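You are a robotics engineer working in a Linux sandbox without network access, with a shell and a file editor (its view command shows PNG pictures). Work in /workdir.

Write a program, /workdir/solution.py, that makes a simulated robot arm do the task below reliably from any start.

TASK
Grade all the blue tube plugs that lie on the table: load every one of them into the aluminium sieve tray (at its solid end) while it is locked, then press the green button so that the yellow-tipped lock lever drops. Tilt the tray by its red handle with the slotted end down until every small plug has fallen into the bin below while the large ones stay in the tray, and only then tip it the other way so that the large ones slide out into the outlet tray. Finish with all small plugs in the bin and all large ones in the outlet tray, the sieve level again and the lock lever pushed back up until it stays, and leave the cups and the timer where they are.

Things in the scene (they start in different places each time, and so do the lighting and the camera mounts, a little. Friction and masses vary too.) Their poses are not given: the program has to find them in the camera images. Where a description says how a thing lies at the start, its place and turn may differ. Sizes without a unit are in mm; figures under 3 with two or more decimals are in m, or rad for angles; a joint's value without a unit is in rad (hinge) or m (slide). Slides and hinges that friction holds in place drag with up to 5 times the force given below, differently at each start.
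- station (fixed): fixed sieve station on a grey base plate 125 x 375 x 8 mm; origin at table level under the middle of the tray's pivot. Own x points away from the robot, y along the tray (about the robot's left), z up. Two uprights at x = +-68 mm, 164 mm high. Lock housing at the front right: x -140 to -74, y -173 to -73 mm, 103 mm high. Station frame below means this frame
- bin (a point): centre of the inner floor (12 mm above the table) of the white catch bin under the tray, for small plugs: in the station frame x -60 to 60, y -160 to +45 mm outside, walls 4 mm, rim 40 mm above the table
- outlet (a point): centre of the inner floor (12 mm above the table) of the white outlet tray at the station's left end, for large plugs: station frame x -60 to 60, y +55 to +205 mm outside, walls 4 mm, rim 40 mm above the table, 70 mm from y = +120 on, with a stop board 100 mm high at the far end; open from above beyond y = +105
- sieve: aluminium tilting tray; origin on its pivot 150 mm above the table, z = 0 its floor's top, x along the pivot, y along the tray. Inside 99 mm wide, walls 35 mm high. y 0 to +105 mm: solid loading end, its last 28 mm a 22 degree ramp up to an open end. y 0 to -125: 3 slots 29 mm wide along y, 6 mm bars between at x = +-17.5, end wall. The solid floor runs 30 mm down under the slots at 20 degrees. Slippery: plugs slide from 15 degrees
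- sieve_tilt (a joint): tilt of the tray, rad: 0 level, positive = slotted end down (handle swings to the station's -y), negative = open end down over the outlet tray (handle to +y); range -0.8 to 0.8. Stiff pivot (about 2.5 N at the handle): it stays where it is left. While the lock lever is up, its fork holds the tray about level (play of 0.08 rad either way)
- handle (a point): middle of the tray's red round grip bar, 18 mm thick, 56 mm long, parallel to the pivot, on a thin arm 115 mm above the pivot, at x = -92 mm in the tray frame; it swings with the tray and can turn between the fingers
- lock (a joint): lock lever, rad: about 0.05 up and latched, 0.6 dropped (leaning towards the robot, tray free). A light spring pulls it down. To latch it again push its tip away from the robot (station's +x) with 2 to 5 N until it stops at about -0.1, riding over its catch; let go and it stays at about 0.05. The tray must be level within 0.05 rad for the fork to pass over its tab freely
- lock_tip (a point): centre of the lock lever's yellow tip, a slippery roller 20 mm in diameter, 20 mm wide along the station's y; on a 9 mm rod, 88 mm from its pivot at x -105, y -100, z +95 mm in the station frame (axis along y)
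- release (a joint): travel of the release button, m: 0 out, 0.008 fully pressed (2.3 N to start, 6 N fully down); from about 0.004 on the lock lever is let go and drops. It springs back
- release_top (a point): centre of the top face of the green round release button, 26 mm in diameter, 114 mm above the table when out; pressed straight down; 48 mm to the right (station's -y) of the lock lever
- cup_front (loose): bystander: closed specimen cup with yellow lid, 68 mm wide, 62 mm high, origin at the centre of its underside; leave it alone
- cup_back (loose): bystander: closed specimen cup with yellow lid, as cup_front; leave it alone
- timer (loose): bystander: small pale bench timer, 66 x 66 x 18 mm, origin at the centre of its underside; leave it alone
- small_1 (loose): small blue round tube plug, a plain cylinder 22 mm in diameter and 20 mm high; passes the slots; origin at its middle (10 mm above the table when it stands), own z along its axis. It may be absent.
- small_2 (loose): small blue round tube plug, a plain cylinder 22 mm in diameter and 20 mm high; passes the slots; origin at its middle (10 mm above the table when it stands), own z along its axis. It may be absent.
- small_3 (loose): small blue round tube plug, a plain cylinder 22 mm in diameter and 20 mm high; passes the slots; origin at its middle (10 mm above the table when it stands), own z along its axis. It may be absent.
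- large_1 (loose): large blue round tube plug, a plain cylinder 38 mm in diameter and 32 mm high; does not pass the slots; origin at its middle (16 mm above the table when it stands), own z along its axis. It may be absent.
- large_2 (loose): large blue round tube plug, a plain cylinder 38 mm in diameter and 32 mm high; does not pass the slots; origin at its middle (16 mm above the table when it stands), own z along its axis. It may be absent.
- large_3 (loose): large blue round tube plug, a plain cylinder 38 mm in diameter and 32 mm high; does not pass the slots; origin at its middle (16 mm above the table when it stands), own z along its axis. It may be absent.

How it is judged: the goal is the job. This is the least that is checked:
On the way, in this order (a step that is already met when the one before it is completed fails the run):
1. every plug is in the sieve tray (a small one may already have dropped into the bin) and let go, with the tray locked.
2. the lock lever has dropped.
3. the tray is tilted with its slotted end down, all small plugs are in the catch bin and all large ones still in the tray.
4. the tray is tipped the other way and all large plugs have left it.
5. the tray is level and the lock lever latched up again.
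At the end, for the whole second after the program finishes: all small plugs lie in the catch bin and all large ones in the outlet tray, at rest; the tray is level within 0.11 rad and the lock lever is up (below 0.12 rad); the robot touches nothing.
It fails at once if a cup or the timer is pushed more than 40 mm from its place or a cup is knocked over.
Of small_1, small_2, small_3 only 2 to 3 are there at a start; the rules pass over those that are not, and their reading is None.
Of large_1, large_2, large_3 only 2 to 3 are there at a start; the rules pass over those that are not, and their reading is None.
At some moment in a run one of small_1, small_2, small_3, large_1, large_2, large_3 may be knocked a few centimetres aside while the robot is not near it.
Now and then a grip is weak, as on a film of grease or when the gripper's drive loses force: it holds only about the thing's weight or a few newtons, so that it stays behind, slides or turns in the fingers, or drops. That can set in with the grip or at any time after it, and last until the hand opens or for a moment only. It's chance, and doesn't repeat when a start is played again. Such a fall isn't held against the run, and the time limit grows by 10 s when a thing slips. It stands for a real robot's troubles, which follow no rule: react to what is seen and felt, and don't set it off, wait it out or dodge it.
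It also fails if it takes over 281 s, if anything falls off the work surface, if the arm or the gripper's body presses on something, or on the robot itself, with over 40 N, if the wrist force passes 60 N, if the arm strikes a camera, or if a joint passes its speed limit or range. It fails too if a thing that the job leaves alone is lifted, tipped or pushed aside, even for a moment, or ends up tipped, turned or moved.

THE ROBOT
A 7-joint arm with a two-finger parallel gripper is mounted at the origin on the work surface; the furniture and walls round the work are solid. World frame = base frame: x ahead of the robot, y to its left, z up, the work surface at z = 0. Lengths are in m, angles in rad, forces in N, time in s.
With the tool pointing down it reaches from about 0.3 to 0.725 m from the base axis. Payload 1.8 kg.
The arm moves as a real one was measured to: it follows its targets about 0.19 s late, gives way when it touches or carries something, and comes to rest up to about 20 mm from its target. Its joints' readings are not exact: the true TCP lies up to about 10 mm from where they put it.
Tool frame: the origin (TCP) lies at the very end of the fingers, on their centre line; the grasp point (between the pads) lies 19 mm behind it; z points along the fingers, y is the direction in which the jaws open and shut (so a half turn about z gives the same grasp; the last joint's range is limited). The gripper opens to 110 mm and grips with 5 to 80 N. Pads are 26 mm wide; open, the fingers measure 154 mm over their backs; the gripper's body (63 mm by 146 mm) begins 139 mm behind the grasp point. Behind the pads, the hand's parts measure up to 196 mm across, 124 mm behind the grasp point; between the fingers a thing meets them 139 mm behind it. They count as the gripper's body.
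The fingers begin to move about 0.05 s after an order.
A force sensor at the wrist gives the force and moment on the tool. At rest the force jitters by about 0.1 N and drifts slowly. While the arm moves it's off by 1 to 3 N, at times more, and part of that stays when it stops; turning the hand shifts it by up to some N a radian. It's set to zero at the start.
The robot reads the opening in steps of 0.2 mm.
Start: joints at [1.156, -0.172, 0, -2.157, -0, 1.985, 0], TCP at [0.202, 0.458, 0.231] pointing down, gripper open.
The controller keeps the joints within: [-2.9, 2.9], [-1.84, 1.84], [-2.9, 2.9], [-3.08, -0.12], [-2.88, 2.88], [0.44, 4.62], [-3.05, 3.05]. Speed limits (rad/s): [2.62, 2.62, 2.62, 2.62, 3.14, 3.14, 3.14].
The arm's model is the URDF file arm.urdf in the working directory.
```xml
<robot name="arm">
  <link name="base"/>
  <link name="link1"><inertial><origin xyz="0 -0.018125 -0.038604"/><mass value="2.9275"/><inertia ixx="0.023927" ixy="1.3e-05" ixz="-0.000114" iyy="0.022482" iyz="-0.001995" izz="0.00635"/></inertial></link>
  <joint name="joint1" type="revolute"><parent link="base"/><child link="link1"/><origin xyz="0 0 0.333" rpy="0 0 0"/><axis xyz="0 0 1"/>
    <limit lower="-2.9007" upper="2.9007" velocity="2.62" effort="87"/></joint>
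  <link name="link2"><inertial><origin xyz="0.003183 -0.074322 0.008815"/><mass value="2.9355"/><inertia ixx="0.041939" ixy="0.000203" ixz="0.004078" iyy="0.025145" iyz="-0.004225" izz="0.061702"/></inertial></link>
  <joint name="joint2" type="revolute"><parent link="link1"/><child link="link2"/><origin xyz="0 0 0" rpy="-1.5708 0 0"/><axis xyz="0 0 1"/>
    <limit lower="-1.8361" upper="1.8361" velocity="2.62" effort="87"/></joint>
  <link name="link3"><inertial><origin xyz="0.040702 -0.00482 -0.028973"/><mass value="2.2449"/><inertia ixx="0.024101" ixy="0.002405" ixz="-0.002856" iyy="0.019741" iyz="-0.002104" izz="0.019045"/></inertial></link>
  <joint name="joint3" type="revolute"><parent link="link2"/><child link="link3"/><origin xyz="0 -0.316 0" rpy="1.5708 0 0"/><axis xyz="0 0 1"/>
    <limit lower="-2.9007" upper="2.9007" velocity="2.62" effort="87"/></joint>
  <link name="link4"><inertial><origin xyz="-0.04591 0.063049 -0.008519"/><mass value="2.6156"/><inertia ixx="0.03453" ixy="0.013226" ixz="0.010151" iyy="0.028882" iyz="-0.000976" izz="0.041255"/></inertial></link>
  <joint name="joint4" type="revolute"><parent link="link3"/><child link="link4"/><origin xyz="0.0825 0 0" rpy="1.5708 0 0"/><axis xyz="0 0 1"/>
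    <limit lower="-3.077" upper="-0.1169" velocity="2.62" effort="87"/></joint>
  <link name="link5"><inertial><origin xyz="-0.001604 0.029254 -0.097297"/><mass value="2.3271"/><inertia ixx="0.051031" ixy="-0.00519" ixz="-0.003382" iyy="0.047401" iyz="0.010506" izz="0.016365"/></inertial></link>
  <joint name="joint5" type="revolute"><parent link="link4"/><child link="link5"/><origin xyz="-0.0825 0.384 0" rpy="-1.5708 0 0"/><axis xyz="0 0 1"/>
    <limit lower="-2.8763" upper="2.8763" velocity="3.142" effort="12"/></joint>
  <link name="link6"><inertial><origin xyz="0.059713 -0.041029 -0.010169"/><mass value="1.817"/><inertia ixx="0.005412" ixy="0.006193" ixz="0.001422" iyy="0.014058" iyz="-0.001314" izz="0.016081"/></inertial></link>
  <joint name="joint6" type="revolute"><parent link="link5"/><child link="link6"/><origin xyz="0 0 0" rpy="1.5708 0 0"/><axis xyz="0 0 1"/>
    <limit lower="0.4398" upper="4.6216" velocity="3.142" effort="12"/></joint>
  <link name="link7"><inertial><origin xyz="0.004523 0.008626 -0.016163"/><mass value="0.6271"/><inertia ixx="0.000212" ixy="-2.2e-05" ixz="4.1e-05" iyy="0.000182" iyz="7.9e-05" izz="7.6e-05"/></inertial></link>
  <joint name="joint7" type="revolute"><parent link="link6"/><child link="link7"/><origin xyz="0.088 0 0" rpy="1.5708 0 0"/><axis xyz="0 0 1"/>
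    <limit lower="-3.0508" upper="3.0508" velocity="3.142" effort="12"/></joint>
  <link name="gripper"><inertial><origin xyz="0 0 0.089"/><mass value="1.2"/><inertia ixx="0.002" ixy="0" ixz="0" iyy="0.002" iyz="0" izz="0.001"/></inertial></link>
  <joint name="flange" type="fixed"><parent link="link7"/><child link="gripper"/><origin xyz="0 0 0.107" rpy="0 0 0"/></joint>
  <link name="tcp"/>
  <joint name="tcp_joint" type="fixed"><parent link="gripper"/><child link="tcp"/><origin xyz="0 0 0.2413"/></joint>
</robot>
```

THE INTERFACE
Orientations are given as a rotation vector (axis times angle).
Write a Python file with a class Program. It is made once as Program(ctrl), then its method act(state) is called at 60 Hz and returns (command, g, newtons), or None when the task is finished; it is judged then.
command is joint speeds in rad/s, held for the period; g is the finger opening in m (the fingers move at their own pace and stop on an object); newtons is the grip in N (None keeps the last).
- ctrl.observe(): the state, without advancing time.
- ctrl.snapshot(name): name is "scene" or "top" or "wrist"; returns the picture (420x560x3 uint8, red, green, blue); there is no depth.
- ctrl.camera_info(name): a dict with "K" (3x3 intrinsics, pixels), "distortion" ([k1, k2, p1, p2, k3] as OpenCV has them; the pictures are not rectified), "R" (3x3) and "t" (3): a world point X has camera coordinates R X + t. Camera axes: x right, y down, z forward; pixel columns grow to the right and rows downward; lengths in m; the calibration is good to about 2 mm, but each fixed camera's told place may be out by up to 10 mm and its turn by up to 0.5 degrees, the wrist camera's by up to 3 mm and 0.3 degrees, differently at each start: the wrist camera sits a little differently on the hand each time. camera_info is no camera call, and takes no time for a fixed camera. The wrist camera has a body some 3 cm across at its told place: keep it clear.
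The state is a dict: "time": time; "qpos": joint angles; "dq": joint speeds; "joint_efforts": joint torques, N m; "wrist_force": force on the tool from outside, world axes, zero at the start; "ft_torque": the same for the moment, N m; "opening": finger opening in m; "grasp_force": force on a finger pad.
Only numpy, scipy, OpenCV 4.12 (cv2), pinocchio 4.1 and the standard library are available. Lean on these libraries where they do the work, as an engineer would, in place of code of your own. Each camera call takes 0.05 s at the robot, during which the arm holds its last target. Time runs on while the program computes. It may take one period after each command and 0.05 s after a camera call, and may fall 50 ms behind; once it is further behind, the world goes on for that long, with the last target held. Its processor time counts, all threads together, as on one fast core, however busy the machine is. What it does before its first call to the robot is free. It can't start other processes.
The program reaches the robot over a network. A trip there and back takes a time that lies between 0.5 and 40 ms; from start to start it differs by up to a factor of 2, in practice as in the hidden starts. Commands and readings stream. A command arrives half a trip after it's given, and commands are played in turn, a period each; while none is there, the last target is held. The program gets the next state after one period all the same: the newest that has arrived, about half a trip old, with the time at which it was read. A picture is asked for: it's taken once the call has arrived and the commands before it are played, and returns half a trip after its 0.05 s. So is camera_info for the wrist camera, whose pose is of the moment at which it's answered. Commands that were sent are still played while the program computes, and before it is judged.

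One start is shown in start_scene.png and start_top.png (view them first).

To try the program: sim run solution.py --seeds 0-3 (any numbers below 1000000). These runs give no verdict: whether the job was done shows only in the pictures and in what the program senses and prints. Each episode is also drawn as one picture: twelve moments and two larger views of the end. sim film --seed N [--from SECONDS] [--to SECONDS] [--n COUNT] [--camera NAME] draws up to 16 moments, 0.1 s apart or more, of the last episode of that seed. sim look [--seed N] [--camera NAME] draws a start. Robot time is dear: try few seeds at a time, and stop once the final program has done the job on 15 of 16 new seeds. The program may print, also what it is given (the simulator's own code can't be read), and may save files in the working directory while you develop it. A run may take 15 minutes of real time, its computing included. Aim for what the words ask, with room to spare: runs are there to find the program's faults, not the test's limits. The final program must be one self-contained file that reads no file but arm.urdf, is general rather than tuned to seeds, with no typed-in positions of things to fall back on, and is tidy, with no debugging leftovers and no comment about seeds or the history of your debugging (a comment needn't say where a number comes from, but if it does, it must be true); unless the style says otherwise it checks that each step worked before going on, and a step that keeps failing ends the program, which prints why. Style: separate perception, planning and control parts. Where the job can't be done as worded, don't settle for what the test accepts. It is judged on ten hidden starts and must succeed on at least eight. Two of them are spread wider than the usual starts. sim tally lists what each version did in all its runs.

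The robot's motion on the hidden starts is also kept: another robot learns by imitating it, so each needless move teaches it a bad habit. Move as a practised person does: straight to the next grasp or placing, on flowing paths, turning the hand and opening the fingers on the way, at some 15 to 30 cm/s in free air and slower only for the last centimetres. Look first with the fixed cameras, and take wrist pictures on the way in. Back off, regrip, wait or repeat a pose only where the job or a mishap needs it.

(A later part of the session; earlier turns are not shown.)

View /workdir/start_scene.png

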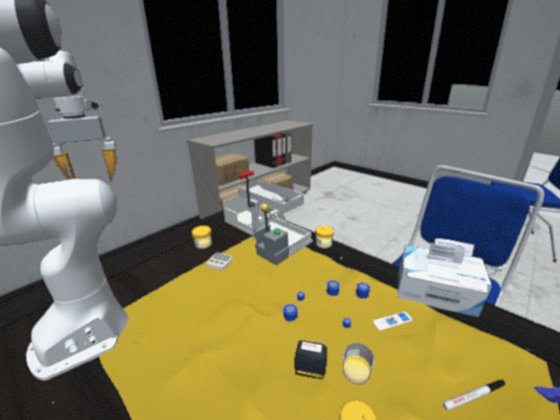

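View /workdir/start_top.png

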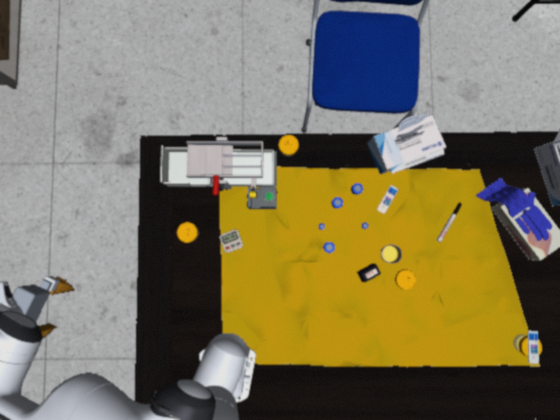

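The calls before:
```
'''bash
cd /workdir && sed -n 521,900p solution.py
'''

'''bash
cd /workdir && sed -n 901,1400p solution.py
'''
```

```text
        """Fix the wrist camera's mount from the corners of the open orange fingers."""
        self._begin(wrist)
        zoom, half = 4, 12
        for side in (-1, 1):
            tip = np.array([TIP_CORNER[0], side * (wrist.opening / 2 + TIP_CORNER[1]), 0.0])

            def predict():
                return self._linearise(wrist, wrist.hand.act(tip))

            left, top = np.round(predict()[0]).astype(int) - half
            patch = wrist.image[top:top + 2 * half, left:left + 2 * half].astype(np.float32)
            orange = (patch[..., 0] - patch[..., 2]) / (patch.sum(axis=2) + 30)
            rows, columns = np.nonzero(cv2.resize(orange, None, fx=zoom, fy=zoom) > 0.17)
            if len(rows):
                corner = np.argmin(rows + 0.6 * side * columns)
                pixel = (np.array([columns[corner], rows[corner]]) + 0.5) / zoom - 0.5 + (left, top)
                if self._surprise(predict(), pixel, 0.9) < self.GATE:
                    self._update(wrist, predict, pixel, 0.9)

    # ---- plugs

    def _predict_plug(self, view, plug, height):
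        J = np.zeros((3, len(self.x)))
        J[:2, plug.slot] = np.eye(2)
        return self._linearise(view, self.position(plug, height), J)

    def _move_plug(self, view, sighting):
        """Enter a plug in a new place; whatever was believed to be there has gone."""
        place = view.at_height(sighting.pixel, sighting.height)[0, :2]
        gaps = {p: np.linalg.norm(self.x[p.slot] - place) for p in self.plugs}
        self.plugs = [p for p in self.plugs if gaps[p] > 0.8 * (p.size.radius + sighting.size.radius)]
        self.plugs = self.plugs[1 - self.PLUG_SLOTS:]
        slots = (slice(i, i + 2) for i in range(self.FIRST_PLUG, len(self.x), 2))
        newcomer = Plug(sighting.size, sighting.axis,
                        next(s for s in slots if all(s != p.slot for p in self.plugs)))
        plug = next((p for p in gaps if gaps[p] < 0.012 and p.size is sighting.size), newcomer)
        self._reset(plug.slot, place, 0.1)
        self.plugs.append(plug)
        return plug

    def _see_plugs(self, view, blind, station):
        seen = []
        for sighting in sight_plugs(view, blind, station):
            near = view.at_height(sighting.pixel, sighting.height)[0]
            matches = [(self._surprise(self._predict_plug(view, p, sighting.height), sighting.pixel,
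                                       sighting.noise), p) for p in self.plugs
                       if p.size is sighting.size and p not in seen
                       and np.linalg.norm(self.position(p, near[2]) - near) < 0.06]
            surprise, plug = min(matches, key=lambda m: m[0], default=(np.inf, None))
            if surprise > self.GATE:
                if view.name == "scene":  # too oblique to trust on its own
                    continue
                plug = self._move_plug(view, sighting)
            if view.name == "wrist":
                plug.axis = sighting.axis
            self._update(view, lambda: self._predict_plug(view, plug, sighting.height),
                         sighting.pixel, sighting.noise)
            seen.append(plug)
        if view.name == "wrist":
            self.plugs = [p for p in self.plugs if p in seen or not self._gone(view, p, blind | station)]

    def _gone(self, view, plug, hidden):
        """Is the plug's place in plain view, and empty?"""
        centre = self.position(plug, plug.size.height / 2)
        ray = centre - view.pose.translation
        shape = view.outline(cylinder(centre, Z, plug.size.radius, plug.size.height))
        return (np.linalg.norm(ray[:2]) < 0.7 * -ray[2] and view.share(hidden, shape) < 0.4
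                and view.share(view.mask("deep blue"), shape) < 0.1)

    def forget(self, plug):
        self.plugs = [p for p in self.plugs if p is not plug]

    def see(self, view, holding=False):
        """Take in a picture. `holding` tells that there is something between the fingers."""
        self._begin(view)
        blind = view.blind(holding)
        rollers = [self.from_station(cylinder(roller_point(angle), Y, ROLLER_RADIUS, 2 * ROLLER_RADIUS))
                   for angle in (LEVER_UP, LEVER_DOWN)]
        self._see_landmark(view, "red", blind)
        self._see_landmark(view, "green", blind | view.cover(rollers))
        tray = self.from_tray(box_corners(TRAY_BOX) - PIVOT, self.tilt)
        fixed = [self.from_station(box_corners(box)) for box in STATION_BOXES[1:]]
        self._see_plugs(view, blind, view.cover([tray] + fixed))
        if view.name == "wrist" and abs(self.tilt) < 0.1:
            self._see_tray(view, blind, 1 - view.cover([tray]))

    def map_clutter(self, top):
        """Note everything near the plugs that has not the colour of the surface they stand on."""
        self.aim(top)
        plugs = [top.outline(cylinder(self.position(p, p.size.height / 2), Z, p.size.radius,
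                                      p.size.height)) for p in self.plugs]
        own = paint(top.image.shape, plugs, margin=3)
        near = (paint(top.image.shape, plugs, margin=35) - own).astype(bool)
        smooth = cv2.blur(top.image, (3, 3))[near].astype(np.float32)
        tint = smooth / (smooth.sum(axis=1, keepdims=True) + 30)
        odd = np.linalg.norm(tint - np.median(tint, axis=0), axis=1) > 0.15
        if odd.any():
            self.clutter = cKDTree(top.at_height(np.argwhere(near)[odd, ::-1], 0.0)[:, :2])

    # ---- contents of the sieve and the outlet tray

    def _see_tray(self, view, blind, beside):
        """List the plugs in the tray afresh if all of its solid end is in view."""
        solid_end = view.project(self.from_tray(rectangle(0.04, 0.0, 0.085, 0.02), 0.0))
        in_frame = ((solid_end > 0) & (solid_end < blind.shape[::-1])).all()
        if in_frame and view.share(blind, hull(solid_end)) < 0.01:
            self.in_tray = [(s.size, self.to_station(view.at_height(s.pixel, s.height)[0])[:2])
                            for s in sight_plugs(view, blind, beside, PIVOT[2])]
            self.level_plan = self.tray_plan(view, self.tilt)
            self.large_in_tray = max(count_large(self.level_plan),
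                                     sum(size is LARGE for size, _ in self.in_tray))

    def tray_plan(self, view, tilt):
        return self.aim(view).plan_of_plugs(self.from_tray(rectangle(*TRAY_PLAN), tilt))

    def outlet_plan(self, view):
        return self.aim(view).plan_of_plugs(self.from_station(rectangle(0.064, 0.055, 0.21, 0.03)))


# ======================================================================================
# Planning
# ======================================================================================

CARRY_HEIGHT = 0.228   # of the fingertips over the sieve
HANDLE_CLEAR = 0.305   # of the fingertips over the handle
HOVER_HEIGHT = 0.105   # of the fingertips over the things on the table
CLUTTER_HEIGHT = 0.08
JAW_MARGIN = 0.024     # opening beyond a plug's width on the way in

RELEASE_MARGIN = 0.005  # opening beyond a plug's width when it is let go

# Preferred places on the solid end, station x and y. The small plugs stand free in the front row,
# in line with the slots and back from the edge: one that is tipped or nudged slowly into the
# chute picks up spin and may jump out of the bin.
PLACES = {SMALL: [(0.0315, 0.0105), (-0.0315, 0.0105), (0.0, 0.0105)],
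          LARGE: [(0.0255, 0.0465), (-0.0255, 0.0465), (0.0, 0.078)]}


def next_plug(world):
    """Small plugs first, as the fingers pass above them later; nearest to the sieve first."""
    return min(world.plugs, default=None,
               key=lambda p: (p.size.radius, np.linalg.norm(world.to_station(world.position(p)))))


def choose_place(world, size):
    """Fingertip position, in the station frame, for letting go of a plug on the solid end.

    It is the spot nearest to a preferred one at which plug and fingers clear walls and neighbours.
    If there is no room for the fingers, they stay above the neighbours.
    """
    x, y, raised = (a.ravel() for a in np.meshgrid(np.arange(-0.0315, 0.032, 0.0015),
                                                   np.arange(0.009, 0.0785, 0.0015), [False, True]))
    floor = np.maximum(y + size.radius - RAMP_START, 0) * RAMP_SLOPE
    tip = np.where(raised, LARGE.height + 0.004, floor + size.tip_height + 0.002)

    def overlap(gap, wanted):
        return (np.maximum(wanted - gap, 0) / 0.001) ** 2

    cost = 25 * raised + 3 * overlap(TRAY_HALF_WIDTH - abs(x) - max(size.radius, PAD_HALF_WIDTH), 0.005)
    for other, (other_x, other_y) in world.in_tray:
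        cost += 4 * overlap(np.hypot(x - other_x, y - other_y) - size.radius - other.radius, 0.003)
        span = (size.radius + RELEASE_MARGIN / 2
                + np.interp(other.height - tip, FINGER_PROFILE[:, 0], FINGER_PROFILE[:, 1]))
        finger_gap = np.hypot(np.maximum(abs(y - other_y) - span, 0),
                              np.maximum(abs(x - other_x) - PAD_HALF_WIDTH, 0)) - other.radius
        cost += (tip < other.height + 0.002) * overlap(finger_gap, 0.001)
    cost += np.min([4 * rank + np.hypot(x - px, y - py) / 0.001
                    for rank, (px, py) in enumerate(PLACES[size])], axis=0)
    best = np.argmin(cost)
    return PIVOT + (x[best], y[best], tip[best])


def choose_slot(world):
    """Fingertip position over an open stretch of slot, for a small plug that has been graded once."""
    free = room(1 - world.level_plan)

    def merit(spot):
        x, y = spot
        cell = round(1000 * (y - TRAY_PLAN[1])), round(1000 * (x + TRAY_PLAN[0]))
        return min(free[cell], 15.0) - 20 * np.hypot(x, y)

    x, y = max(product(SLOT_CENTRES, np.arange(-0.105, -0.044, 0.003)), key=merit)
    return PIVOT + (x, y, LARGE.height + 0.004)


def hand_points(opening):
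    """Points on the fingers, the lower edge of the hand's body and the wrist camera."""
    half_width, half_span, back = HAND_BODY
    body = [[x, y, -back] for x in (-half_width, half_width)
            for y in np.linspace(-half_span, half_span, 9)]
    camera = [[0.1, y, -0.2] for y in (-0.02, 0.02)]
    return np.vstack([finger_points(opening, -1), finger_points(opening, 1), body, camera])


def clearance_cost(world, plug, points):
    """How closely the hand would pass the station, other plugs and clutter on its way down."""
    def crowding(distance, wanted):
        return max(0.0, 1 - distance / wanted) ** 2

    local = world.to_station(points)[:, None]
    outside = np.maximum(local - STATION_BOXES[:, 1], STATION_BOXES[:, 0] - local)
    outside[..., 2] = local[..., 2] - STATION_BOXES[:, 1, 2]
    cost = 30 * crowding(np.linalg.norm(np.maximum(outside, 0), axis=2).min(), 0.02)
    for other in world.plugs:
        if other is not plug:
            low = points[points[:, 2] < other.size.height + 0.008, :2]
            gap = np.linalg.norm(low - world.position(other)[:2], axis=1).min() - other.size.radius
            cost += 8 * crowding(gap, 0.012)
    if world.clutter is not None:
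        gaps, _ = world.clutter.query(points[points[:, 2] < CLUTTER_HEIGHT, :2])
        cost += 3 * crowding(gaps.min(), 0.012) + 8 * np.mean(gaps < 0.004)
    return cost


def grasp_yaw(world, plug):
    """The turn of the hand that keeps it clear and needs the least turning."""
    if plug.axis[2]:
        yaws = world.yaw + np.radians(np.arange(-90, 91, 15))
    else:
        yaws = np.arctan2(plug.axis[1], plug.axis[0]) + np.pi / 2 * np.arange(-3, 2)
        yaws = yaws[abs(yaws - world.yaw) < 1.75]
    points = hand_points(2 * plug.size.radius + JAW_MARGIN) * (1, -1, -1)
    tip = world.position(plug, plug.size.tip_height)

    def cost(yaw):
        return (0.4 * (yaw - world.yaw) ** 2
                + clearance_cost(world, plug, tip + points @ turn_about(Z, yaw).T))

    return min(yaws, key=cost)


def route(world, place):
    """Gate just off the sieve's slotted end, and the point above a place on the table.

    The straight line between the two clears the station.
    """
    x, y, _ = world.to_station(place)
    gate = np.array([np.clip(0.2 * x, -0.03, 0.03), -0.185, CARRY_HEIGHT])
    height = np.clip(CARRY_HEIGHT - 0.8 * (np.hypot(x - gate[0], y - gate[1]) - 0.07),
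                     HOVER_HEIGHT, CARRY_HEIGHT)
    if y > -0.2 and abs(x) > 0.06:
        height = CARRY_HEIGHT if y < -0.09 else HANDLE_CLEAR
    return world.from_station(gate), np.r_[place[:2], height]


def handle_grip(world, tilt):
    """The fingers take the bar's end, so that its arm swings past them while the hand stays upright."""
    return world.from_station(handle_point(tilt) + (0.022, 0.0, -0.019))


# ======================================================================================
# Control
# ======================================================================================

PERIOD = 1 / 60
SHUTTER_TIME = 0.05
FREE_SPEED, LIFT_SPEED, NEAR_SPEED, TOUCH_SPEED = 0.28, 0.22, 0.14, 0.055
TURN_SPEED = 1.3


class Stroke:
    """A displacement with smooth ramps. One begun at another's `handover` blends into it."""

    RAMP = 0.45

    def __init__(self, start, duration, path):
        self.start, self.duration, self.path = start, max(duration, 0.05), path
        self.handover = start + self.duration

    def _run_up(self, t):
        u = min(max(t / self.RAMP, 0.0), 1.0)
        return self.RAMP * (u * u / 2 - (np.sin(np.pi * u) / np.pi) ** 2 / 2) + max(t - self.RAMP, 0.0)

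    def at(self, t):
        return self.path((self._run_up(t - self.start) - self._run_up(t - self.handover)) / self.duration)

    @property
    def end(self):
        return self.handover + self.RAMP


class Arm:
    """Follows a sum of strokes.

    The arm acts as a damped spring on its joint targets, so the targets are led by what it
    takes to supply damping, inertia, friction and load; an integrator trims the rest.
    """

    DELAY = 0.07
    JOINT_STIFFNESS = np.diag([40.0, 30, 50, 25, 35, 25, 10])
    JOINT_DAMPING = np.diag([5.5, 7.2, 5.0, 6.6, 3.0, 2.5, 1.2])
    HAND_STIFFNESS = np.diag([400.0] * 3 + [15.0] * 3)
    HAND_DAMPING = np.diag([36.0] * 3 + [2.0] * 3)
    ROTOR_INERTIA = np.array([0.15, 0.15, 0.15, 0.12, 0.03, 0.03, 0.04])
    FRICTION = np.array([0.75, 1.0, 0.0, 0.8, 0.0, 0.52, 0.33])
    EXTRA_WEIGHT = 3.8
    ACTIVE = [0, 1, 3, 5, 6]  # the two roll joints are not needed with the hand upright
    TASK_WEIGHTS = np.array([1, 1, 1, 0.05, 0.05, 0.05])
    SPEED_CAPS = np.array([1.8, 1.8, 1.8, 1.8, 2.0, 2.0, 2.7])

    def __init__(self, kinematics, world, state):
        self.kinematics, self.world, self.state = kinematics, world, state
        q = state["qpos"]
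        self.offsets = world.joint_offsets.copy()
        hand = kinematics.pose(q + self.offsets)
        self.base = np.r_[hand.translation, np.arctan2(hand.rotation[1, 0], hand.rotation[0, 0])]
        self.strokes, self.leg = [], None
        self.clock, self.epoch, self.lead = 0.0, None, 0.0
        self.reference = q.copy()
        self.history = deque([(-1.0, q.copy())], maxlen=20)
        stiffness, _, J = self._impedance(q)
        spring = state["joint_efforts"] - kinematics.gravity(q)
        self.target = q + np.linalg.solve(stiffness, spring)
        self.trim, self.slip = np.zeros(7), np.zeros(7)  # slip: share of the friction supplied
        self.slip[self.ACTIVE] = (spring - J[2] * self.EXTRA_WEIGHT)[self.ACTIVE] / self.FRICTION[self.ACTIVE]
        self.in_contact = False  # while set, the integrator rests and the arm is a plain spring
        self.hauling = False     # while set, it pushes back on the force that it feels
        self.drag = 2.5          # force needed to keep the hauled thing moving
        self.push, self.haul_trim = np.zeros(3), np.zeros(7)
        self.opening, self.grip = state["opening"], 20.0
        self.force, self.free_force = np.array([state["wrist_force"]] * 2)

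    # ---- readings

    def sense(self, state):
        self.state = state
        self.force += 0.4 * (state["wrist_force"] - self.force)
        if not self.in_contact:
            self.free_force += 0.03 * np.clip(self.force - self.free_force, -1.0, 1.0)

    @property
    def tip(self):
        return self.kinematics.pose(self.state["qpos"] + self.offsets).translation

    @property
    def goal(self):
        return self.pose_at(self.clock + 100.0)

    def pose_at(self, t):
        return self.base + sum(stroke.at(t) for stroke in self.strokes)

    # ---- orders

    def _add(self, shift, duration):
        self.strokes.append(Stroke(self.clock, duration, lambda s: s * shift))
        return self.strokes[-1]

    def go(self, point, speed, yaw=None):
        """Begin the next straight leg; it lasts at least as long as its turn of the hand needs."""
        shift = np.r_[point, self.goal[3] if yaw is None else yaw] - self.goal
        self.leg = self._add(shift, max(np.linalg.norm(shift[:3]) / speed, abs(shift[3]) / TURN_SPEED))

    def trace(self, path, duration):
        """Begin a curved leg; path maps 0..1 to a displacement."""
        self.leg = Stroke(self.clock, duration, lambda s: np.r_[path(s), 0.0])
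        self.strokes.append(self.leg)

    def turn(self, yaw, duration=0.0):
        angle = yaw - self.goal[3]
        self._add(np.array([0, 0, 0, angle]), max(duration, abs(angle) / TURN_SPEED))

    def steer(self, point):
        """Bend the present motion to end above a slightly different point."""
        shift = np.r_[point[:2] - self.goal[:2], 0, 0]
        self._add(shift, np.linalg.norm(shift) / NEAR_SPEED)

    def brake(self):
        for stroke in self.strokes:
            stroke.handover = min(stroke.handover, self.clock)

    def halt(self):
        """Stop at once; for slow motion only."""
        self.base, self.strokes = self.pose_at(self.clock), []

    def recoil(self):
        """Stop where the hand was stopped, and take the pressure off."""
        self.halt()
        self.base[:3] = self.tip + 0.002 * Z

    # ---- waiting; each ends early, returning True, when `stop` returns true
```

```text

    def until(self, moment, stop=None):
        while self.clock < moment:
            if stop and stop():
                return True
            yield
        return False

    def wait(self, seconds, stop=None):
        return (yield from self.until(self.clock + seconds, stop))

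    def along(self, share=1.0, stop=None):
        """Wait for a share of the leg; at 1 it is time to blend into the next."""
        return (yield from self.until(self.leg.start + share * self.leg.duration, stop))

    def arrive(self, stop=None):
        return (yield from self.until(max((s.end for s in self.strokes), default=0.0), stop))

    def feels(self, direction, newtons):
        """A test for a force along `direction` beyond the sensor's reading in free air."""
        zero = self.free_force.copy()
        return lambda: (self.force - zero) @ direction > newtons

    def before_picture(self):
        """Run the targets ahead by half the time for which a camera call will hold them."""
        self.lead = SHUTTER_TIME / 2
        for _ in range(3):
            yield
        self.lead = 0.0

    # ---- servo

    def _impedance(self, q):
        J = self.kinematics.jacobian(q, self.kinematics.flange)
        return (self.JOINT_STIFFNESS + J.T @ self.HAND_STIFFNESS @ J,
                self.JOINT_DAMPING + J.T @ self.HAND_DAMPING @ J, J)

    def _joint_step(self, jacobian, twist):
        step = np.zeros(7)
        step[self.ACTIVE] = np.linalg.lstsq(self.TASK_WEIGHTS[:, None] * jacobian[:, self.ACTIVE],
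                                            self.TASK_WEIGHTS * twist, rcond=None)[0]
        return step

    def _inverse(self, pose):
        rotation = pin.rpy.rpyToMatrix(np.pi, 0.0, pose[3])
        q = self.reference + self.offsets
        for _ in range(2):
            hand = self.kinematics.pose(q)
            twist = np.r_[pose[:3] - hand.translation, pin.log3(rotation @ hand.rotation.T)]
            q = q + self._joint_step(self.kinematics.jacobian(q), twist)
        return q - self.offsets

    def _advance_clock(self):
        """Keep the strokes' clock on real time, making up gradually for camera calls."""
        now = self.state["time"]
        if self.epoch is None:
            self.epoch = now
        self.epoch = max(self.epoch, now - self.clock - SHUTTER_TIME)
        behind = now - self.epoch + self.lead - self.clock
        self.clock += PERIOD + np.clip(behind, -PERIOD / 2, PERIOD / 2)
        self.base = self.base + sum(s.at(self.clock) for s in self.strokes if s.end < self.clock - 0.3)
        self.strokes = [s for s in self.strokes if s.end >= self.clock - 0.3]

    def _tracking_error(self):
        times, references = map(np.array, zip(*self.history))
        then = self.state["time"] - self.epoch - self.DELAY
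        error = np.array([np.interp(then, times, r) for r in references.T]) - self.state["qpos"]
        jacobian = self.kinematics.jacobian(self.reference)
        twist = jacobian @ error
        return self._joint_step(jacobian, twist * 0.004 / max(0.004, np.linalg.norm(twist[:3])))

    def _haul(self, velocity):
        """Meet most of the felt force, and along the motion all of the drag, learnt as it goes."""
        load = self.free_force - self.force
        wanted = 0.8 * load
        if np.linalg.norm(velocity) > 0.004:
            way = velocity / np.linalg.norm(velocity)
            if way @ self.kinematics.jacobian(self.reference)[:3] @ self.state["dq"] > 0.02:
                self.drag += 0.05 * (load @ way - self.drag)
            wanted += way * max(0.0, self.drag - wanted @ way)
        self.push += 0.25 * (np.clip(wanted, -18.0, 18.0) - self.push)

    def command(self):
        self._advance_clock()
        self.offsets += (self.world.joint_offsets - self.offsets) * PERIOD / 0.2
        step = 0.03
        poses = [self.pose_at(self.clock + k * step) for k in (-1, 0, 1)]
        before, q, after = map(self._inverse, poses)
        speed, acceleration = (after - before) / (2 * step), (after - 2 * q + before) / step ** 2
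        self.reference = q
        self.history.append((self.clock, q))

        error = np.zeros(7) if self.in_contact and not self.hauling else self._tracking_error()
        if self.hauling:
            self._haul((poses[2] - poses[0])[:3] / (2 * step))
            self.haul_trim += PERIOD * error * 1.5
        else:
            self.push *= 0.8
            self.haul_trim *= 0.8
            pace = np.linalg.norm((poses[2] - poses[0]) * (1, 1, 1, 0.1)) / (2 * step)
            self.trim += PERIOD * error * (0.3 + 2.2 / (1 + (pace / 0.08) ** 2))
        self.slip = np.clip(self.slip + PERIOD * np.clip((speed + 3 * error) / 0.003, -16, 16), -1, 1)

        stiffness, damping, J = self._impedance(q)
        torque = (damping @ speed + self.kinematics.inertial_torque(q, speed, acceleration)
                  + self.ROTOR_INERTIA * acceleration + self.FRICTION * self.slip
                  + J[2] * self.EXTRA_WEIGHT + self.kinematics.jacobian(q)[:3].T @ self.push)
        wanted = q + self.trim + self.haul_trim + np.linalg.solve(stiffness, torque)
        velocity = np.clip((wanted - self.target) / PERIOD, -self.SPEED_CAPS, self.SPEED_CAPS)
        self.target += velocity * PERIOD
        return velocity, self.opening, self.grip


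# ======================================================================================
# The job
# ======================================================================================

SIEVE_TILT, POUR_TILT = 0.6, -0.72
TILT_SPEED = 0.9  # rad/s; brisk, so that the small plugs leave steeply and land well inside the bin
ATTEMPTS = 4


class Failure(Exception):
    pass


class Job:
    def __init__(self, ctrl):
        self.ctrl, self.kinematics = ctrl, Kinematics()
        self.infos = {name: ctrl.camera_info(name) for name in ("top", "scene", "wrist")}
        self.world = World(self.kinematics, self.infos, ctrl.observe()["qpos"])
        self.arm = Arm(self.kinematics, self.world, ctrl.observe())
        self.expected, self.loaded = Counter(), Counter()
        self.dropped = self.unlocked = False

    def say(self, text):
        print(f"{self.arm.state['time']:6.1f} s  {text}")

    def run(self):
        self.survey()
        yield from self.fly_over_station()
        yield from self.load_all()
        yield from self.unlock()
        yield from self.grip_handle()
        yield from self.sieve_small_plugs()
        yield from self.pour_large_plugs()
        yield from self.lock()
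        self.world.see(self.snapshot("top"))
        if self.world.plugs:
            raise Failure("a plug has ended up on the table")
        self.say("done")

    # ---- pictures

    def snapshot(self, name):
        before = self.arm.state
        image = self.ctrl.snapshot(name)
        after = self.ctrl.observe()
        self.arm.sense(after)
        since = np.clip(after["time"] - SHUTTER_TIME - before["time"], 0.0, 0.1)
        return View(name, image, self.infos[name], before["qpos"] + since * before["dq"],
                    before["dq"], before["opening"])

    def picture(self, name="wrist"):
        """A picture taken on the move."""
        yield from self.arm.before_picture()
        return self.snapshot(name)

    def look(self, name="wrist", holding=False):
        self.world.see((yield from self.picture(name)), holding)

    def survey(self):
        world = self.world
        top, scene, wrist = (self.snapshot(name) for name in ("top", "scene", "wrist"))
        if not world.find_station(top):
            raise Failure("the red handle and the green button are not in the top camera's picture")
        world.see(top)
        world.see(scene)
        world.see_fingertips(wrist)
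        world.map_clutter(top)
        self.expected = Counter(plug.size for plug in world.plugs)
        self.say(f"found {self.expected[SMALL]} small and {self.expected[LARGE]} large plugs")

    # ---- loading

    def fly_over_station(self):
        """The way to the plugs leads over the station, which is measured in passing."""
        arm, world = self.arm, self.world
        arm.go(world.from_station((-0.085, 0.0, HANDLE_CLEAR + 0.015)), FREE_SPEED, world.yaw)
        for share in (0.85, 1.0):
            yield from arm.along(share)
            yield from self.look()

    def load_all(self):
        """Load every plug, and set off for the button once the pictures agree that all are in."""
        arm, world = self.arm, self.world
        for _ in range(ATTEMPTS):
            yield from self.load_known_plugs()
            if world.to_station(arm.goal[:3])[1] > -0.06:  # round the end of the handle
                arm.go(world.from_station((-0.025, -0.06, arm.goal[2])), FREE_SPEED)
                yield from arm.along(0.3)
                yield from self.look("top")
                yield from arm.along()
            arm.opening = 0.0
            arm.go(np.r_[world.from_station(BUTTON_TOP)[:2], CARRY_HEIGHT], FREE_SPEED, world.yaw)
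            yield from arm.along(0.65)
            yield from self.look()
            if not world.plugs and self.missing():
                yield from self.search()
            if not world.plugs:
                if self.dropped and world.large_in_tray < self.expected[LARGE]:
                    raise Failure("a large plug was dropped and cannot be found")
                if not self.loaded:
                    raise Failure("no plugs were found")
                return
        raise Failure("plugs keep turning up on the table")

    def missing(self):
        seen = Counter(size for size, _ in self.world.in_tray)
        return (bool(self.expected - (self.loaded | seen))
                or self.world.large_in_tray < self.expected[LARGE])

    def load_known_plugs(self):
        """Ends with the hand above the station."""
        failures = 0
        while self.world.plugs:
            plug = yield from self.pick()
            if plug is None or not (yield from self.put_in_sieve(plug)):
                failures += 1
                if failures > 2 * ATTEMPTS:
                    raise Failure("plugs keep being missed or dropped")
        if not self.over_station():
            yield from self.travel_to(route(self.world, self.arm.goal[:3])[0], self.world.yaw)
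            yield from self.arm.along()

    def over_station(self):
        x, y, z = self.world.to_station(self.arm.goal[:3])
        return y > -0.17 and abs(x) < 0.12 and z > 0.2

    def pick(self):
        """Fetch the next plug. Returns it with the lift begun, or None with the hand raised."""
        arm, world = self.arm, self.world
        plug = next_plug(world)
        if self.over_station():
            arm.go(route(world, world.position(plug))[0], FREE_SPEED)
            yield from arm.along(0.85)
            yield from self.look()
            yield from arm.along()
            plug = next_plug(world)
        for _ in range(ATTEMPTS):
            if plug is None:
                return None
            size, place = plug.size, world.position(plug)
            if (yield from self.reach(plug)):
                return (yield from self.grasp(plug))
            self.say(f"the {size.name} plug is no longer where it was")
            plug = min(world.plugs, default=None,
                       key=lambda p: (p.size is not size, np.linalg.norm(world.position(p) - place)))
        return None

    def travel_to(self, above, yaw=None):
        """Go to a point over the table, rising first if the station is anywhere near the way."""
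        arm, world = self.arm, self.world
        start, end = world.to_station(arm.goal[:3]), world.to_station(above)
        height = HANDLE_CLEAR if max(start[1], end[1]) > -0.09 else CARRY_HEIGHT
        if max(start[1], end[1]) > -0.17 and np.linalg.norm((end - start)[:2]) > 0.05:
            for corner in (arm.goal[:2], above[:2]):
                arm.go(np.r_[corner, height], FREE_SPEED)
                yield from arm.along()
        arm.go(above, FREE_SPEED, yaw)

    def reach(self, plug):
        """Bring the open fingers to just above the plug, steering by sight. False if it has moved."""
        arm, world = self.arm, self.world
        above = route(world, world.position(plug))[1]
        if np.linalg.norm((above - arm.goal[:3])[:2]) < 0.05 and world.to_station(above)[1] < -0.21:
            above[2] = np.clip(arm.goal[2], HOVER_HEIGHT, above[2])  # a second try
        arm.opening = 2 * plug.size.radius + JAW_MARGIN
        yield from self.travel_to(above, grasp_yaw(world, plug))
        yield from arm.along(0.6)
        if not (yield from self.keep_sight_of(plug)):
            return False
        yield from arm.along()
        arm.go(world.position(plug, plug.size.tip_height + 0.025),
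               NEAR_SPEED if above[2] < 0.14 else LIFT_SPEED)
        if not (yield from arm.until(arm.leg.handover - 0.17, arm.feels(Z, 10.0))):
            return (yield from self.keep_sight_of(plug))
        return True

    def keep_sight_of(self, plug):
        arm, world = self.arm, self.world
        yield from self.look()
        if plug in world.plugs:
            arm.steer(world.position(plug))
            return True
        arm.brake()
        if arm.goal[2] < HOVER_HEIGHT:
            arm.go(np.r_[arm.goal[:2], HOVER_HEIGHT], LIFT_SPEED)
            yield from arm.along()
        return False

    def close_fingers(self, newtons):
        arm = self.arm
        arm.opening, arm.grip = 0.0, newtons
        yield from arm.wait(0.1)
        yield from arm.wait(0.6, lambda: arm.state["grasp_force"] > 0.6 * newtons)

    def touch_down(self, point, lost=lambda: False):
        """Finish a descent slowly at a point, or where the hand meets something."""
        arm = self.arm
        pressed = arm.feels(Z, 7.0)

        def stop():
            return pressed() or lost()

        stopped = yield from arm.along(stop=stop)
        if not stopped:
            arm.go(point, TOUCH_SPEED)
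            stopped = yield from arm.until(arm.leg.end - 0.12, stop)
        if stopped:
            self.say(f"{'lost the plug' if lost() else 'touched down'} "
                     f"{1000 * (arm.tip[2] - point[2]):.0f} mm early")
            arm.recoil()
            yield from arm.wait(0.25)

    def grasp(self, plug):
        arm, world = self.arm, self.world
        tip = world.position(plug, plug.size.tip_height)
        yield from self.touch_down(tip)
        if arm.goal[2] < plug.size.height - 0.008:
            yield from self.close_fingers(20.0)
            if self.holds(plug):
                world.forget(plug)
                arm.go(route(world, tip)[1], LIFT_SPEED)
                return plug
        self.say(f"missed the {plug.size.name} plug")
        world.forget(plug)
        yield from self.look_again(plug)
        return None

    def holds(self, plug):
        return plug.size.height - 0.008 < self.arm.state["opening"] < 2.8 * plug.size.radius

    def look_again(self, plug):
        """After a miss or a drop: open the hand, rise, and see where the plugs are."""
        arm = self.arm
        arm.opening = 2 * plug.size.radius + JAW_MARGIN
        arm.go(np.r_[arm.goal[:2], max(arm.goal[2], HOVER_HEIGHT)], LIFT_SPEED)
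        yield from arm.arrive()
        yield from self.look("top")
        yield from self.look()

    def put_in_sieve(self, plug):
        """Carry the plug over the slotted end and set it down on the solid end."""
        arm, world = self.arm, self.world

        def lost():
            return not self.holds(plug)

        spot = choose_slot(world) if self.unlocked and plug.size is SMALL else choose_place(world, plug.size)
        if not (yield from self.carry(spot, lost)):
            self.say(f"the {plug.size.name} plug slipped out of the fingers")
            self.dropped = True
            arm.brake()
            yield from self.look_again(plug)
            return False
        arm.go(world.from_station(spot + 0.02 * Z), NEAR_SPEED)
        yield from self.touch_down(world.from_station(spot), lost)
        arm.opening = max(arm.state["opening"], 2 * plug.size.radius) + RELEASE_MARGIN
        yield from arm.wait(0.15)
        self.loaded[plug.size] += 1
        world.in_tray.append((plug.size, spot[:2]))
        self.say(f"loaded a {plug.size.name} plug")
        arm.go(np.r_[arm.goal[:2], CARRY_HEIGHT], LIFT_SPEED)
        yield from arm.along()
        return True

    def carry(self, spot, lost):
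        """Ends as the hand comes over the plug's place; False if the plug is lost on the way."""
        arm, world = self.arm, self.world
        if (yield from arm.along(stop=lost)):
            return False
        gate = route(world, arm.goal[:3])[0]
        yield from self.travel_to(gate)
        arm.turn(world.yaw, arm.leg.duration + 0.2)
        if (yield from arm.along(stop=lost)):
            return False
        arm.go(world.from_station(np.r_[spot[:2], CARRY_HEIGHT]), FREE_SPEED)
        if (yield from arm.along(0.35, lost)):
            return False
        yield from self.look(holding=True)
        return not (yield from arm.until(max(s.handover for s in arm.strokes), lost))

    def search(self):
        """Look round the station for a plug that is unaccounted for, and last into the tray."""
        arm, world = self.arm, self.world
        self.say("a plug is unaccounted for: looking round the station")
        arm.opening = 0.1
        arm.go(np.r_[arm.goal[:2], HANDLE_CLEAR], LIFT_SPEED)
        yield from arm.along()
        for x, y in ((-0.02, -0.26), (-0.22, -0.17), (-0.16, 0.14), (-0.05, -0.02)):
            arm.go(world.from_station((x, y, HANDLE_CLEAR)), FREE_SPEED)
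            yield from arm.along()
            yield from self.look("top")
            yield from self.look()
            if world.plugs:
                return

    # ---- lock

    def unlock(self):
        arm, world = self.arm, self.world
        yield from arm.along()
        if np.linalg.norm((arm.goal[:3] - world.from_station(BUTTON_TOP))[:2]) > 0.005:
            arm.opening = 0.0
            arm.go(np.r_[world.from_station(BUTTON_TOP)[:2], arm.goal[2]], FREE_SPEED)
            yield from arm.along()
        for attempt in range(ATTEMPTS):
            button = world.from_station(BUTTON_TOP)
            arm.go(button + 0.018 * Z, LIFT_SPEED)
            yield from arm.along()
            arm.go(button - 0.04 * Z, TOUCH_SPEED)
            yield from arm.wait(0.4)
            arm.in_contact = True
            yielding, solid = arm.feels(Z, 3.5 + 2 * attempt), arm.feels(Z, 9.0 + 2 * attempt)
            yield from arm.arrive(lambda: solid() or (yielding() and arm.tip[2] < button[2] - 0.006))
            arm.halt()
            yield from arm.wait(0.15)
            arm.go(button + 0.09 * Z, LIFT_SPEED)
            yield from arm.along(0.8)
            arm.in_contact = False
            dropped = not world.lever_is_up((yield from self.picture("scene")))
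            yield from arm.along()
            if dropped:
                self.say("the lock lever has dropped")
                self.unlocked = True
                x, y, _ = handle_point(0.0)
                arm.go(world.from_station((x, y - 0.055, HANDLE_CLEAR - 0.005)), FREE_SPEED)
                yield from arm.along()
                return
        raise Failure("the lock lever does not drop")

    def lock(self):
        """From holding the level tray to standing clear of the latched lever."""
        arm, world = self.arm, self.world
        for attempt in range(ATTEMPTS):
            if attempt:
                yield from self.grip_handle()
                yield from self.swing(0.0)
            yield from self.release_handle()
            arm.go(handle_grip(world, 0.0) - 0.09 * world.direction(X), LIFT_SPEED)
            yield from arm.along(0.9)
            world.see_handle((yield from self.picture()))
            yield from arm.along()
            if abs(world.tilt) > 0.04:
                self.say(f"the sieve is {world.tilt:.2f} rad off level")
            elif (yield from self.latch()):
                self.say(f"the sieve is locked, {world.tilt:.3f} rad off level")
                return
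        raise Failure("the lock lever does not latch")

    def latch(self):
        """Push the roller home with the side of the shut fingers; True if the lever stays up."""
        arm, world = self.arm, self.world
        height = roller_point(LEVER_DOWN)[2] - 0.012

        def behind(angle, gap, z=height):
            x, y, _ = roller_point(angle)
            return world.from_station((x - ROLLER_RADIUS - TIP_CORNER[0] - gap, y, z))

        def home():
            return (arm.tip - behind(LEVER_STOP, 0.004)) @ world.direction(X) > 0

        arm.go(behind(LEVER_DOWN, 0.022, height + 0.01), FREE_SPEED)
        yield from arm.along(0.5)
        arm.opening = 0.0
        yield from arm.along()
        arm.go(behind(LEVER_DOWN, 0.008), 0.1)
        yield from arm.along()
        arm.in_contact = True
        resists, jammed = (arm.feels(world.direction(-X), newtons) for newtons in (3.0, 8.0))
        arm.go(behind(LEVER_UP, 0.012), 0.1)
        if not (yield from arm.along(stop=jammed)):
            arm.go(behind(LEVER_STOP, -0.03), 0.04)
            yield from arm.arrive(lambda: jammed() or (resists() and home()))
        arm.halt()
        arm.go(behind(LEVER_UP, 0.015, height + 0.005), NEAR_SPEED)
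        yield from arm.along()
        arm.go(behind(LEVER_UP, 0.035, CARRY_HEIGHT), LIFT_SPEED)
        yield from arm.along()
        arm.in_contact = False
        yield from arm.arrive()
        return world.lever_is_up(self.snapshot("scene"))

    # ---- handle

    def grip_handle(self):
        arm, world = self.arm, self.world
        for _ in range(ATTEMPTS):
            arm.opening = 0.06
```

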